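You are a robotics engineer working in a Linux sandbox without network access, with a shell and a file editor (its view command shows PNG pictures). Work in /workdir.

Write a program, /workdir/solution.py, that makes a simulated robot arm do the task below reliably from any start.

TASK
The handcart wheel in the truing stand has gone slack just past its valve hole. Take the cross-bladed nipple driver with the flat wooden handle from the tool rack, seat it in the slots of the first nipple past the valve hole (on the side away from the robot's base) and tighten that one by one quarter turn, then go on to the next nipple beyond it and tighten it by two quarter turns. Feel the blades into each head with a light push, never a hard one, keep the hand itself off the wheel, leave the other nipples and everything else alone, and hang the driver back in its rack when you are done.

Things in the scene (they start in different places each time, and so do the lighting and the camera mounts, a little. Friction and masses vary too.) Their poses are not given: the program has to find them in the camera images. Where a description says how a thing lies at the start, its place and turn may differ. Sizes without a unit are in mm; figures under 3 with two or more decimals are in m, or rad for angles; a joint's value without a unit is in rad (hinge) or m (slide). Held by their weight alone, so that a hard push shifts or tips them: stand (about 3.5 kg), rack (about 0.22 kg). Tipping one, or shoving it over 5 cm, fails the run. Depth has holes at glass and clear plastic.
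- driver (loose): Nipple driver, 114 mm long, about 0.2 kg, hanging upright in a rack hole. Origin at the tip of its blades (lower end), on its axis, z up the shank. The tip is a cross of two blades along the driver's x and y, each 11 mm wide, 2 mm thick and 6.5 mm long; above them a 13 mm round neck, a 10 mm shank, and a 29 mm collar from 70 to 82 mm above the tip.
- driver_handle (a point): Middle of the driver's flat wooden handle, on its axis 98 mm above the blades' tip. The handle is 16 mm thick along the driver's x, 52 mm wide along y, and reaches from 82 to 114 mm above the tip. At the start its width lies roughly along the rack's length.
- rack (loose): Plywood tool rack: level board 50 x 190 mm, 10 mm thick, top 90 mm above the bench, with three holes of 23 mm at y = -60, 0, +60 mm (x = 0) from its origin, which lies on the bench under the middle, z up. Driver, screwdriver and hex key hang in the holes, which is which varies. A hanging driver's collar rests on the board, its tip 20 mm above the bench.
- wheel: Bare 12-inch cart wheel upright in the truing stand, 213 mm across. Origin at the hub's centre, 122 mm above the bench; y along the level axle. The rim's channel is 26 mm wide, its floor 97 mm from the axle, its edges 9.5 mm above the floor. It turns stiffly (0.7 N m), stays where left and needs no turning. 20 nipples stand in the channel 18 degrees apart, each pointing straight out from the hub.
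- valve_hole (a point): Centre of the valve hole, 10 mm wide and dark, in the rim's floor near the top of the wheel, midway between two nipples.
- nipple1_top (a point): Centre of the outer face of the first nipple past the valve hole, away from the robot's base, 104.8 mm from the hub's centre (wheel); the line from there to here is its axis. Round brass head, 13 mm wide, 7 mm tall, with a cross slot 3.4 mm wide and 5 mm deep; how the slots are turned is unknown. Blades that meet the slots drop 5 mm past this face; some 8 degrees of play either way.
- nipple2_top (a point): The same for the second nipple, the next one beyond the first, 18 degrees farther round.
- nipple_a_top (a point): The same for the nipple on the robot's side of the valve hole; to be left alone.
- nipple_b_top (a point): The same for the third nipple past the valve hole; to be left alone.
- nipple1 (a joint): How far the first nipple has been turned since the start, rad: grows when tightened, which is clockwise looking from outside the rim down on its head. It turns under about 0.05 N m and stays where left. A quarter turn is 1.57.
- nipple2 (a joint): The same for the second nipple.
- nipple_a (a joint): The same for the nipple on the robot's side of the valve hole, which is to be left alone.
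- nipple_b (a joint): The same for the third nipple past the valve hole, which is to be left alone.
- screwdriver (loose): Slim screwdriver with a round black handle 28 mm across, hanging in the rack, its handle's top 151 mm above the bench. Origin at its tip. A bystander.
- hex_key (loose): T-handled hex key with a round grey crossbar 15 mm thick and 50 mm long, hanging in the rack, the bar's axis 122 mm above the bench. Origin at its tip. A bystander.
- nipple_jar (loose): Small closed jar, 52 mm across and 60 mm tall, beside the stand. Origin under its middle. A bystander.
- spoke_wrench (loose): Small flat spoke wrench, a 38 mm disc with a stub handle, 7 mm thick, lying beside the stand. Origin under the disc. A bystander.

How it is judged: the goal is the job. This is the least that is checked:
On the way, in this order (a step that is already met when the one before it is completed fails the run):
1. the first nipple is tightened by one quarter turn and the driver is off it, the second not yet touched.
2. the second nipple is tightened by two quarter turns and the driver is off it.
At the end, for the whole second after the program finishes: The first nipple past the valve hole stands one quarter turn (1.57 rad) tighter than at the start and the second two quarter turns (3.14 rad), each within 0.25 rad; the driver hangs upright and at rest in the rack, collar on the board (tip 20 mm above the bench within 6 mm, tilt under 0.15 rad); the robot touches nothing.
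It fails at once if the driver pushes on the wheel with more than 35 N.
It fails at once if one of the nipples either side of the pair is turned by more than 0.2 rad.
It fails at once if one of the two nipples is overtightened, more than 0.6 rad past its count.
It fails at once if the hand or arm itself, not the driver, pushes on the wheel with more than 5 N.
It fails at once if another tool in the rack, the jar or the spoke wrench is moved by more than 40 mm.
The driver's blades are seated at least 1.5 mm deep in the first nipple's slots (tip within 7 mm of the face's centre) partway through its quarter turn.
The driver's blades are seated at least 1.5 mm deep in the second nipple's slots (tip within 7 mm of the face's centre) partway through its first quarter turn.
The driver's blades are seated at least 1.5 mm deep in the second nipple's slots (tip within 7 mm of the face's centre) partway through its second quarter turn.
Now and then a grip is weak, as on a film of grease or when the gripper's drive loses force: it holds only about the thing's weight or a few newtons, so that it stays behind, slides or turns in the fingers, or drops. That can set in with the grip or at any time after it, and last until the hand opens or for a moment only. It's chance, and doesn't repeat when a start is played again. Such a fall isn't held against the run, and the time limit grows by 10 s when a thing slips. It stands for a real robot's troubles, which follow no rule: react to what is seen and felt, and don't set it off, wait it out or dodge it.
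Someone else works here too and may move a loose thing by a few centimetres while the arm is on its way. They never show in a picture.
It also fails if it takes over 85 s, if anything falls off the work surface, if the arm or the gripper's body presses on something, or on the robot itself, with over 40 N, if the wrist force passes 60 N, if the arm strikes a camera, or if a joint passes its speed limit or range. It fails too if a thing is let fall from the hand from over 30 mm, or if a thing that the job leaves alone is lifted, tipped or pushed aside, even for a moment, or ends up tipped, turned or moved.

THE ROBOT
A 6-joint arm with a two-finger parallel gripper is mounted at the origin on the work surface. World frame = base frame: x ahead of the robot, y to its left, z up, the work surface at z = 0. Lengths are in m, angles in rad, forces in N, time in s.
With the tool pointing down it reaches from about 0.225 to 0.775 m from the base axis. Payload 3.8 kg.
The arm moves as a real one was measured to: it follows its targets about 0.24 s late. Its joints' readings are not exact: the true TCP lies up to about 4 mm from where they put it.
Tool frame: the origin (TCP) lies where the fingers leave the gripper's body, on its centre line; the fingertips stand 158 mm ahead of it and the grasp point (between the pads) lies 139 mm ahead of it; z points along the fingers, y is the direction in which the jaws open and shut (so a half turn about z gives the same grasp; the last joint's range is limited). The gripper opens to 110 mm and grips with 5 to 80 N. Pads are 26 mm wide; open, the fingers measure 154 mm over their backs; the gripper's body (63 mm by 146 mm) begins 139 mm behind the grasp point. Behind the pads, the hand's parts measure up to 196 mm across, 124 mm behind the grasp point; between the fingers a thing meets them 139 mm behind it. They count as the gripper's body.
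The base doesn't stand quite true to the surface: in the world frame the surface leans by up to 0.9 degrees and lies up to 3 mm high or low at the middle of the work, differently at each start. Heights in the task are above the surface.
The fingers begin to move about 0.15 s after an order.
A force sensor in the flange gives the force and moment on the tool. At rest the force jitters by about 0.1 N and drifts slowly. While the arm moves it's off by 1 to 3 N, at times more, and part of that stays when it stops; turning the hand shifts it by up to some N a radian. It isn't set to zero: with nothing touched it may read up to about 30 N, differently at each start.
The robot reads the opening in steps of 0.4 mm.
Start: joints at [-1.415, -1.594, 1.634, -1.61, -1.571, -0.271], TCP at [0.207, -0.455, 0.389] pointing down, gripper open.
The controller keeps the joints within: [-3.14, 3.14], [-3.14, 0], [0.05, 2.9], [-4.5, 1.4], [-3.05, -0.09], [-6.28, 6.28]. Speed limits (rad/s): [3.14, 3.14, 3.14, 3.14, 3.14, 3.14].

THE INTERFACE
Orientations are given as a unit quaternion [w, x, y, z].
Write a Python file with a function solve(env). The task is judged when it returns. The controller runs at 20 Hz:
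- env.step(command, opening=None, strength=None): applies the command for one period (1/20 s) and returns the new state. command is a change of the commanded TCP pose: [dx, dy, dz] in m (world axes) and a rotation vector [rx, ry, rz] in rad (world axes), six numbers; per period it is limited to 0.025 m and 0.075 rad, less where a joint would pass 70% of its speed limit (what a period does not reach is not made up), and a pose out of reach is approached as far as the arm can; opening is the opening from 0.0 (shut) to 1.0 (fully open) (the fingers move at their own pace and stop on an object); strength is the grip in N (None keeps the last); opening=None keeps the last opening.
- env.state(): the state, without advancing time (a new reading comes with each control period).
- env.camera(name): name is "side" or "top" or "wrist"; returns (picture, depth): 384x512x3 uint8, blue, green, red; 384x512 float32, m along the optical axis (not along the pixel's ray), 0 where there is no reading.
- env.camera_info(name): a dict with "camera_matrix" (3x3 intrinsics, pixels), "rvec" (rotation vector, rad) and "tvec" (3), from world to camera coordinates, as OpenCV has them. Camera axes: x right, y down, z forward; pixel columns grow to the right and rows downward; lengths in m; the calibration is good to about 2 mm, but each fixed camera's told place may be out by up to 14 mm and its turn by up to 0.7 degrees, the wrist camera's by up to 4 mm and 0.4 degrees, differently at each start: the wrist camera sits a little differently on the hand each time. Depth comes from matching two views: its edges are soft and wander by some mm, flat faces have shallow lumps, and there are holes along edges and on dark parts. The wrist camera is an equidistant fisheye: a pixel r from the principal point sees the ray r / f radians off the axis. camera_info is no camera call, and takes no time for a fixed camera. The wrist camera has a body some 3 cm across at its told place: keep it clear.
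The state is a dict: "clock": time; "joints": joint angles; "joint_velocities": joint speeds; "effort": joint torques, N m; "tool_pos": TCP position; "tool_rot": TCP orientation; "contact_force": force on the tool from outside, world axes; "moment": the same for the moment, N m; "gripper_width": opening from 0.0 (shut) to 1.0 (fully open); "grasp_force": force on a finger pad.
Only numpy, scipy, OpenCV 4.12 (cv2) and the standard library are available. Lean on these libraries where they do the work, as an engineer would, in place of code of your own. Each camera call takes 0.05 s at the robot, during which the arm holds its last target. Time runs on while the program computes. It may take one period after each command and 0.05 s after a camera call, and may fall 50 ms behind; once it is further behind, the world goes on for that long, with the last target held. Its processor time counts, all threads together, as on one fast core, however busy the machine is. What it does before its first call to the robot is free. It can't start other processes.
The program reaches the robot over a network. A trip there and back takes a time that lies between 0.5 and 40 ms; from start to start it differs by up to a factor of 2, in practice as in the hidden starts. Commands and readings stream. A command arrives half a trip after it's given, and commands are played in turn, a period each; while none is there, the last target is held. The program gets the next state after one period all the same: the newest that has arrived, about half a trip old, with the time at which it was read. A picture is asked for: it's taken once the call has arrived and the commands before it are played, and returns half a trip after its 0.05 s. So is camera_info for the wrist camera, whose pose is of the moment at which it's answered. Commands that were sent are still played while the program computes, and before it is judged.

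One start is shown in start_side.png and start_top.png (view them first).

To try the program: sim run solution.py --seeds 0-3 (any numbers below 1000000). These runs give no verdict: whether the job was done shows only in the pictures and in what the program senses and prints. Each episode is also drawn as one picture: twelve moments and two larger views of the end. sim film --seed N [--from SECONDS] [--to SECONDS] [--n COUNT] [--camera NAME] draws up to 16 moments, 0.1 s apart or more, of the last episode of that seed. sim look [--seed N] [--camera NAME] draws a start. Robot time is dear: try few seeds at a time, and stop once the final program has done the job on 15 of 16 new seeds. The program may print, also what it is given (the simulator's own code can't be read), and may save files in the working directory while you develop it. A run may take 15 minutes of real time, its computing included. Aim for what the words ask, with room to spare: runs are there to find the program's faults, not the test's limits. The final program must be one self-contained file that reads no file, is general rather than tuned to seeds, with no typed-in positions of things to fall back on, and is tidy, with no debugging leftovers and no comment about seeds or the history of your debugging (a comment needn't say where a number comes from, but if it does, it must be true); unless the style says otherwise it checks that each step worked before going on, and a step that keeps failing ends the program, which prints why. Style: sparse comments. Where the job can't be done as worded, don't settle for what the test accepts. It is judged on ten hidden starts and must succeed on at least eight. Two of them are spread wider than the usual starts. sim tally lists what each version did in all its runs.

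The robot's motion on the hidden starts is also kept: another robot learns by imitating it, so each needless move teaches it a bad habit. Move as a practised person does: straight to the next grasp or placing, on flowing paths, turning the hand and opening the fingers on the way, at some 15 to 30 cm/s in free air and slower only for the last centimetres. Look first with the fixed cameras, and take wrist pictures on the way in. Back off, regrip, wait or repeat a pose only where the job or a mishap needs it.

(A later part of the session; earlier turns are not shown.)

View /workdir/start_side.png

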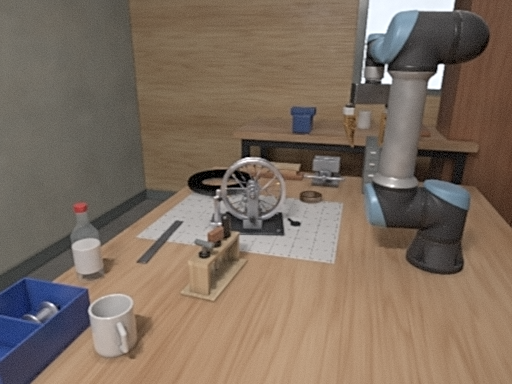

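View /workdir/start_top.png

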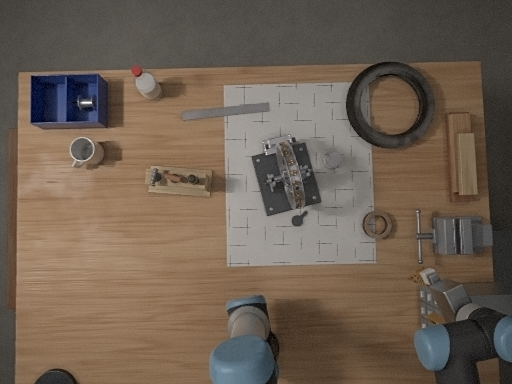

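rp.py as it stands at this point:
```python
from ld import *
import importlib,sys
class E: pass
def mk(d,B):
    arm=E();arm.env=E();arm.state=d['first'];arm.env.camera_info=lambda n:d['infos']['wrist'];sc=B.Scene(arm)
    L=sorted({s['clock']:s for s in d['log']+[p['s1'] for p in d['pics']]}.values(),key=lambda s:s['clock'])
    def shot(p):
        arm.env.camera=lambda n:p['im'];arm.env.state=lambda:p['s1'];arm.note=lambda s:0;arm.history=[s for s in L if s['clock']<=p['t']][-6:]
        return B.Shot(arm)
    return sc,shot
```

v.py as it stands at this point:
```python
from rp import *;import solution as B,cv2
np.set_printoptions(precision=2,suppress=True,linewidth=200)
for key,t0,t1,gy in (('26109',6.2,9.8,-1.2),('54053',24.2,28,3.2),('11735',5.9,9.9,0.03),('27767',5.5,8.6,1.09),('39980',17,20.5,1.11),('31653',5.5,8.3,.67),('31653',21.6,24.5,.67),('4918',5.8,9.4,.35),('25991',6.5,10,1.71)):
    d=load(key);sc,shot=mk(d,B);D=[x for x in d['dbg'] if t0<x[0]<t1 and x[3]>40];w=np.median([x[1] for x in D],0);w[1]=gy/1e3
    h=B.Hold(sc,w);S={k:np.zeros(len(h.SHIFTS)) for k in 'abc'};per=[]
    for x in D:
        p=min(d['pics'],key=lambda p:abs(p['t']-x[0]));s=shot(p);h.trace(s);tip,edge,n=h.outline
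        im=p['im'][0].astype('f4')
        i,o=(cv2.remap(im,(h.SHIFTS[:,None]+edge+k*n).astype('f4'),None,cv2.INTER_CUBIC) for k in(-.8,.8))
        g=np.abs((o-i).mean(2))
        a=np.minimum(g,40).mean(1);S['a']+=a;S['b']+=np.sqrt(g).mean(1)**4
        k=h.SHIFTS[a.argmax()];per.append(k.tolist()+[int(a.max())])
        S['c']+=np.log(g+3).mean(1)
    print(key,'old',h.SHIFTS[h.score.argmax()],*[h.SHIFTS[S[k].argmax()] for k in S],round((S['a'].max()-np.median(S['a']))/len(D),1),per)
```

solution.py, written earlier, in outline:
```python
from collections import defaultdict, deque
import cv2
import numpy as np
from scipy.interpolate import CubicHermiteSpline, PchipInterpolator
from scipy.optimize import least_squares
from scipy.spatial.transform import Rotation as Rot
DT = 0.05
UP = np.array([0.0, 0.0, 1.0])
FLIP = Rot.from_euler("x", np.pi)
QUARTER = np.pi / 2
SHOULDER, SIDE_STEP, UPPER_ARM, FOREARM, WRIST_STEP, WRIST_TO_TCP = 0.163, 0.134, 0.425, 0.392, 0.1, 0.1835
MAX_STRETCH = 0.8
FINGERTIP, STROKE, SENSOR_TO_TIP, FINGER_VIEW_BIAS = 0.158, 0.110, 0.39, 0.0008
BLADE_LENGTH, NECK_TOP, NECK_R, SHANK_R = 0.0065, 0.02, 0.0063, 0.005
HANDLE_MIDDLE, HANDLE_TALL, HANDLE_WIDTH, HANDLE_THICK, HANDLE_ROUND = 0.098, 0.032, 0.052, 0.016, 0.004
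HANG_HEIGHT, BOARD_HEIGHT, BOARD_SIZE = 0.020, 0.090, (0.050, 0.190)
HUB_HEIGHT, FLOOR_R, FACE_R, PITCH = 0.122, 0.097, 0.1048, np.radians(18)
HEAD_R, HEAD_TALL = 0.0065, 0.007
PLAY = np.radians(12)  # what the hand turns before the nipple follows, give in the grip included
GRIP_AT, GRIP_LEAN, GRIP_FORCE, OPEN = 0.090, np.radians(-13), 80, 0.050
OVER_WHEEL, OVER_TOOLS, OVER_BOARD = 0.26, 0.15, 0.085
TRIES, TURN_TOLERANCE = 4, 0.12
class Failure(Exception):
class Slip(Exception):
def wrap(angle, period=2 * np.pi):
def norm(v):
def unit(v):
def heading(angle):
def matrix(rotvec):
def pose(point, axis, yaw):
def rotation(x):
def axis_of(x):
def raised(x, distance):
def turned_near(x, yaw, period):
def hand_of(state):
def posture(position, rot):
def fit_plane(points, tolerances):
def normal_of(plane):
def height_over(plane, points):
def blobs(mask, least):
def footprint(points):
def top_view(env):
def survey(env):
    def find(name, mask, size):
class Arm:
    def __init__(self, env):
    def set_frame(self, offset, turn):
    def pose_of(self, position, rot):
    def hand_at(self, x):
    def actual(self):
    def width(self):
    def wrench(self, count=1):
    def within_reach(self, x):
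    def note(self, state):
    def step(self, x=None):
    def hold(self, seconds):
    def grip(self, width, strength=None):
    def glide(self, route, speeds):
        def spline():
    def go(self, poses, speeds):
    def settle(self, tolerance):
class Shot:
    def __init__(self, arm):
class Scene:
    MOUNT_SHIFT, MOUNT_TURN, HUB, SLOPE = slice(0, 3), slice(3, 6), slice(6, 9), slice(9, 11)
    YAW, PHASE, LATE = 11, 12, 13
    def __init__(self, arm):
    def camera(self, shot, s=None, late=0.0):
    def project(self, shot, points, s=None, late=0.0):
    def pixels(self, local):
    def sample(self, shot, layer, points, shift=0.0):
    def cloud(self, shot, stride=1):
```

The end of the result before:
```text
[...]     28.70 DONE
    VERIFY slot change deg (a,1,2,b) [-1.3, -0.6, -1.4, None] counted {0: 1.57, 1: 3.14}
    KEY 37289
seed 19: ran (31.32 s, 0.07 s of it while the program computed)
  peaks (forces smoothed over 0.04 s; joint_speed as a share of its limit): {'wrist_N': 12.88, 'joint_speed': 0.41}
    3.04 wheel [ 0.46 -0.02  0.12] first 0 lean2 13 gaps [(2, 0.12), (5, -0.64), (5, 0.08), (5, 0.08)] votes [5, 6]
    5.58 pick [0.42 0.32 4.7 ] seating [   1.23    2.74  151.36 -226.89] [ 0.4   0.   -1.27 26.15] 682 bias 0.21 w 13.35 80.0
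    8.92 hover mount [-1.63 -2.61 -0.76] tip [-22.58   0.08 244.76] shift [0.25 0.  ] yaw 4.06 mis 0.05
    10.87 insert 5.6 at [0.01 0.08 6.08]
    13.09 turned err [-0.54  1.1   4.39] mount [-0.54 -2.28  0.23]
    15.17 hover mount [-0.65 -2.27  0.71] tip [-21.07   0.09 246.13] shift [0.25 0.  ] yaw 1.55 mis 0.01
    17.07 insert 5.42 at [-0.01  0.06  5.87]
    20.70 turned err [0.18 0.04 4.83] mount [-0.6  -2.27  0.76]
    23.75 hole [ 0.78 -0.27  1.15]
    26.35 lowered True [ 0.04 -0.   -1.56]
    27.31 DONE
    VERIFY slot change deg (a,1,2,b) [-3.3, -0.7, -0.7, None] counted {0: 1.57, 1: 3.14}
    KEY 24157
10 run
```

```bash
cd /workdir; cat > v.py <<'E'
from rp import *;import solution as B,cv2
np.set_printoptions(precision=2,suppress=True,linewidth=200)
R=[]
for key,m in (('6552',(-1.0,1.55)),('44370',(-1.92,-1.26)),('26836',(2.72,2.18)),('45237',(.43,1.95)),('14754',(-1.59,-.42)),('39319',(2.67,2.17)),('45083',(-.73,1.62)),('47573',(3.08,.19)),('37289',(-1.33,5.06)),('24157',(-.6,.76))):
    d=load(key);sc,shot=mk(d,B);o=[]
    for p in d['pics'][1:5]:
        z=p['im'][1];P=(sc.rays*z[...,None])[z>0]@sc.mount_rot.T+sc.mount
        P=P[(P[:,2]>.06)&(P[:,2]<.17)&(np.abs(P[:,1])>.02)&(np.abs(P[:,1])<.05)&(P[:,0]<0)]
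        f=lambda a,b:np.median(P[(P[:,2]>a)&(P[:,2]<b)&(np.abs(np.abs(P[:,1])-.032)<.003),0])*1e3
        o.append([f(.07,.09),f(.1,.12),f(.12,.135)])
    o=np.array(o);print(key,m,o.mean(0)+m[0],o.std(0))
E
python3 v.py
cat > drop.py <<'E'

_step=_Env.step
def _dropstep(s,c,o=None,st=None):
    if not hasattr(s,'t0'): s.t0=None;s.over=False;s.delay=DELAYS[int(abs(s.infos['top']['tvec'][0])*1e6)%len(DELAYS)]
    t=s.log[-1]['clock'] if s.log else 0
    if o==0 and s.t0 is None: s.t0=t
    if s.t0 is not None and not s.over and t>s.t0+s.delay:
        if o!=0 or t>s.t0+s.delay+0.35: s.over=True;print('%.2f DROPPED'%t)
        else:
            r=_step(s,c,0.0175/0.11,st); return dict(r,grasp_force=80.0)
    return _step(s,c,o,st)
_Env.step=_dropstep
E
cat > dropx.py <<'E'
DELAYS=[1.9,2.4,3.0,3.6,2.1]
def _verify(env):
    arm=J['job'].arm;arm.hold(1.0)
    arm.go([np.r_[.3,-.35,.3,0,0,arm.x[5]]],.3);arm.hold(.3);env.camera('top');env.camera('side');env.camera_info('side')
E
cat dev.py drop.py dropx.py > dev2.py; sim run dev2.py --seeds 20-27 | grep -v -E "drawn|printed|holes"
```

```text
6552 (-1.0, 1.55) [-12.1  -11.52 -10.93] [0.12 0.09 0.12]
44370 (-1.92, -1.26) [-11.87 -11.27 -10.49] [0.1  0.14 0.04]
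26836 (2.72, 2.18) [-11.3  -10.79 -10.32] [0.05 0.11 0.13]
45237 (0.43, 1.95) [-12.57 -11.93 -12.12] [0.08 0.15 0.08]
14754 (-1.59, -0.42) [-12.47 -11.87 -11.62] [0.06 0.1  0.13]
39319 (2.67, 2.17) [-10.71 -10.11  -9.58] [0.04 0.08 0.13]
45083 (-0.73, 1.62) [-11.55 -10.76 -10.58] [0.03 0.07 0.14]
47573 (3.08, 0.19) [-11.8  -10.95 -10.62] [0.08 0.1  0.17]
37289 (-1.33, 5.06) [-11.99 -11.25 -11.05] [0.1  0.13 0.16]
24157 (-0.6, 0.76) [-12.68 -12.11 -11.81] [0.03 0.1  0.2 ]
seed 20: ran (12.89 s)
  peaks (forces smoothed over 0.04 s; joint_speed as a share of its limit): {'wrist_N': 3.43, 'joint_speed': 0.23}
    2.72 wheel [ 0.52 -0.27  0.13] first 0 lean2 13 gaps [(7, -0.79), (7, 0.08), (7, 0.04)] votes [7, 7]
    5.95 pick [0.64 0.2  4.91] seating [   0.04    0.98  151.1  -226.89] [-0.46  0.   -0.35 12.48] 628 bias 1.03 w 13.35 79.99
    8.81   moved [  16.2     0.      7.13 -292.08] (np.int64(1), np.int64(50)) w 17.57 0.0
    8.81   ! approach Slip('the driver has moved in the fingers')
    the driver has moved in the fingers
    8.93   refind None
    8.86 DROPPED
    9.18   ! recover Failure('the driver has fallen')
    stopped: the driver has fallen
    KEY 3442
seed 21: ran (14.49 s)
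  peaks (forces smoothed over 0.04 s; joint_speed as a share of its limit): {'wrist_N': 2.86, 'joint_speed': 0.26}
    2.94 wheel [ 0.6  -0.18  0.13] first -1 lean2 6 gaps [(7, -0.69), (7, 0.04), (7, 0.03)] votes [7, 7]
    6.53 pick [0.56 0.41 4.54] seating [   0.98    1.2   150.83 -226.89] [-0.33  0.   -2.24 50.08] 564 bias -0.42 w 13.35 80.0
    10.01 DROPPED
    10.06   ! approach Slip('the grip has gone weak')
    the grip has gone weak
    10.18   refind None
    10.47   ! recover Failure('the driver has fallen')
    stopped: the driver has fallen
    KEY 29863
seed 22: ran (13.66 s)
  peaks (forces smoothed over 0.04 s; joint_speed as a share of its limit): {'wrist_N': 3.26, 'joint_speed': 0.36}
    2.86 wheel [ 0.58 -0.15  0.12] first 0 lean2 15 gaps [(7, 0.1), (7, -0.77), (7, 0.12), (3, -0.0)] votes [7, 7]
    6.24 pick [0.46 0.33 4.38] seating [  -0.07   -0.19  151.15 -226.89] [-1.15  0.   -1.23 25.56] 644 bias 0.35 w 13.35 79.99
    9.13 DROPPED
    9.18   ! approach Slip('the grip has gone weak')
    the grip has gone weak
    9.29   refind None
    9.59   ! recover Failure('the driver has fallen')
    stopped: the driver has fallen
    KEY 45837
seed 23: ran (13.23 s, 0.08 s of it while the program computed)
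  peaks (forces smoothed over 0.04 s; joint_speed as a share of its limit): {'wrist_N': 3.38, 'joint_speed': 0.28}
    3.13 wheel [ 0.55 -0.01  0.13] first -1 lean2 3 gaps [(4, -1.02), (4, 0.05), (4, 0.05)] votes [4, 4]
    5.60 pick [0.49 0.31 4.42] seating [   1.31    0.71  151.04 -226.89] [-0.4   0.   -1.17 18.3 ] 618 bias 0.27 w 13.35 80.0
    8.47   moved [-3.78  0.   -2.77 -6.05] (np.int64(23), np.int64(6)) w 17.57 0.0
    8.47   ! approach Slip('the driver has moved in the fingers')
    the driver has moved in the fingers
    8.58   refind None
    8.53 DROPPED
    8.83   ! recover Failure('the driver has fallen')
    stopped: the driver has fallen
    KEY 13597
seed 24: ran (13.29 s, 0.08 s of it while the program computed)
  peaks (forces smoothed over 0.04 s; joint_speed as a share of its limit): {'wrist_N': 2.99, 'joint_speed': 0.3}
    2.55 wheel [ 0.52 -0.21  0.12] first 0 lean2 14 gaps [(6, 0.09), (7, -0.79), (7, 0.16), (4, 0.08)] votes [7, 7]
    6.20 pick [0.49 0.34 4.38] seating [  -2.74    4.78  151.3  -226.89] [-0.42  0.   -1.49 27.36] 591 bias 0.33 w 13.35 80.0
    8.13 DROPPED
    8.18   ! approach Slip('the grip has gone weak')
    the grip has gone weak
    8.29   refind None
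    8.59   ! recover Failure('the driver has fallen')
    stopped: the driver has fallen
    KEY 47559
seed 25: ran (12.27 s)
  peaks (forces smoothed over 0.04 s; joint_speed as a share of its limit): {'wrist_N': 2.71, 'joint_speed': 0.39}
    3.31 wheel [ 0.6  -0.11  0.13] first -1 lean2 -1 gaps [(6, -0.89), (5, 0.05), (5, 0.07)] votes [6, 5]
    5.78 pick [0.6  0.1  5.16] seating [   2.51    3.6   151.22 -226.89] [-0.51  0.   -0.32 27.06] 630 bias 1.1 w 13.35 79.99
    7.70 DROPPED
    7.75   ! approach Slip('the grip has gone weak')
    the grip has gone weak
    7.86   refind None
    8.16   ! recover Failure('the driver has fallen')
    stopped: the driver has fallen
    KEY 32959
seed 26: ran (12.52 s)
  peaks (forces smoothed over 0.04 s; joint_speed as a share of its limit): {'wrist_N': 3.23, 'joint_speed': 0.28}
    2.30 wheel [ 0.44 -0.24  0.13] first 0 lean2 18 gaps [(1, 0.1), (5, 0.06), (7, -0.61), (6, 0.08), (3, 0.06)] votes [7, 5]
    5.61 pick [0.54 0.3  4.38] seating [   0.33    1.58  151.57 -226.89] [-1.4   0.   -0.28 11.3 ] 659 bias 1.48 w 13.35 80.0
    7.88 DROPPED
    7.93   ! approach Slip('the grip has gone weak')
    the grip has gone weak
    8.05   refind None
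    8.35   ! recover Failure('the driver has fallen')
    stopped: the driver has fallen
    KEY 33546
seed 27: ran (12.08 s, 0.05 s of it while the program computed)
  peaks (forces smoothed over 0.04 s; joint_speed as a share of its limit): {'wrist_N': 2.83, 'joint_speed': 0.26}
    3.10 wheel [ 0.55 -0.07  0.12] first -1 lean2 2 gaps [(5, -0.96), (5, 0.03), (5, 0.04), (2, 0.05)] votes [5, 5]
    5.41 pick [0.53 0.23 4.32] seating [   1.52   -1.38  151.3  -226.89] [-0.13  0.   -1.22 20.46] 563 bias 0.35 w 13.35 79.99
    7.36 DROPPED
    7.41   ! approach Slip('the grip has gone weak')
    the grip has gone weak
    7.52   refind None
    7.82   ! recover Failure('the driver has fallen')
    stopped: the driver has fallen
    KEY 21139
8 run
```

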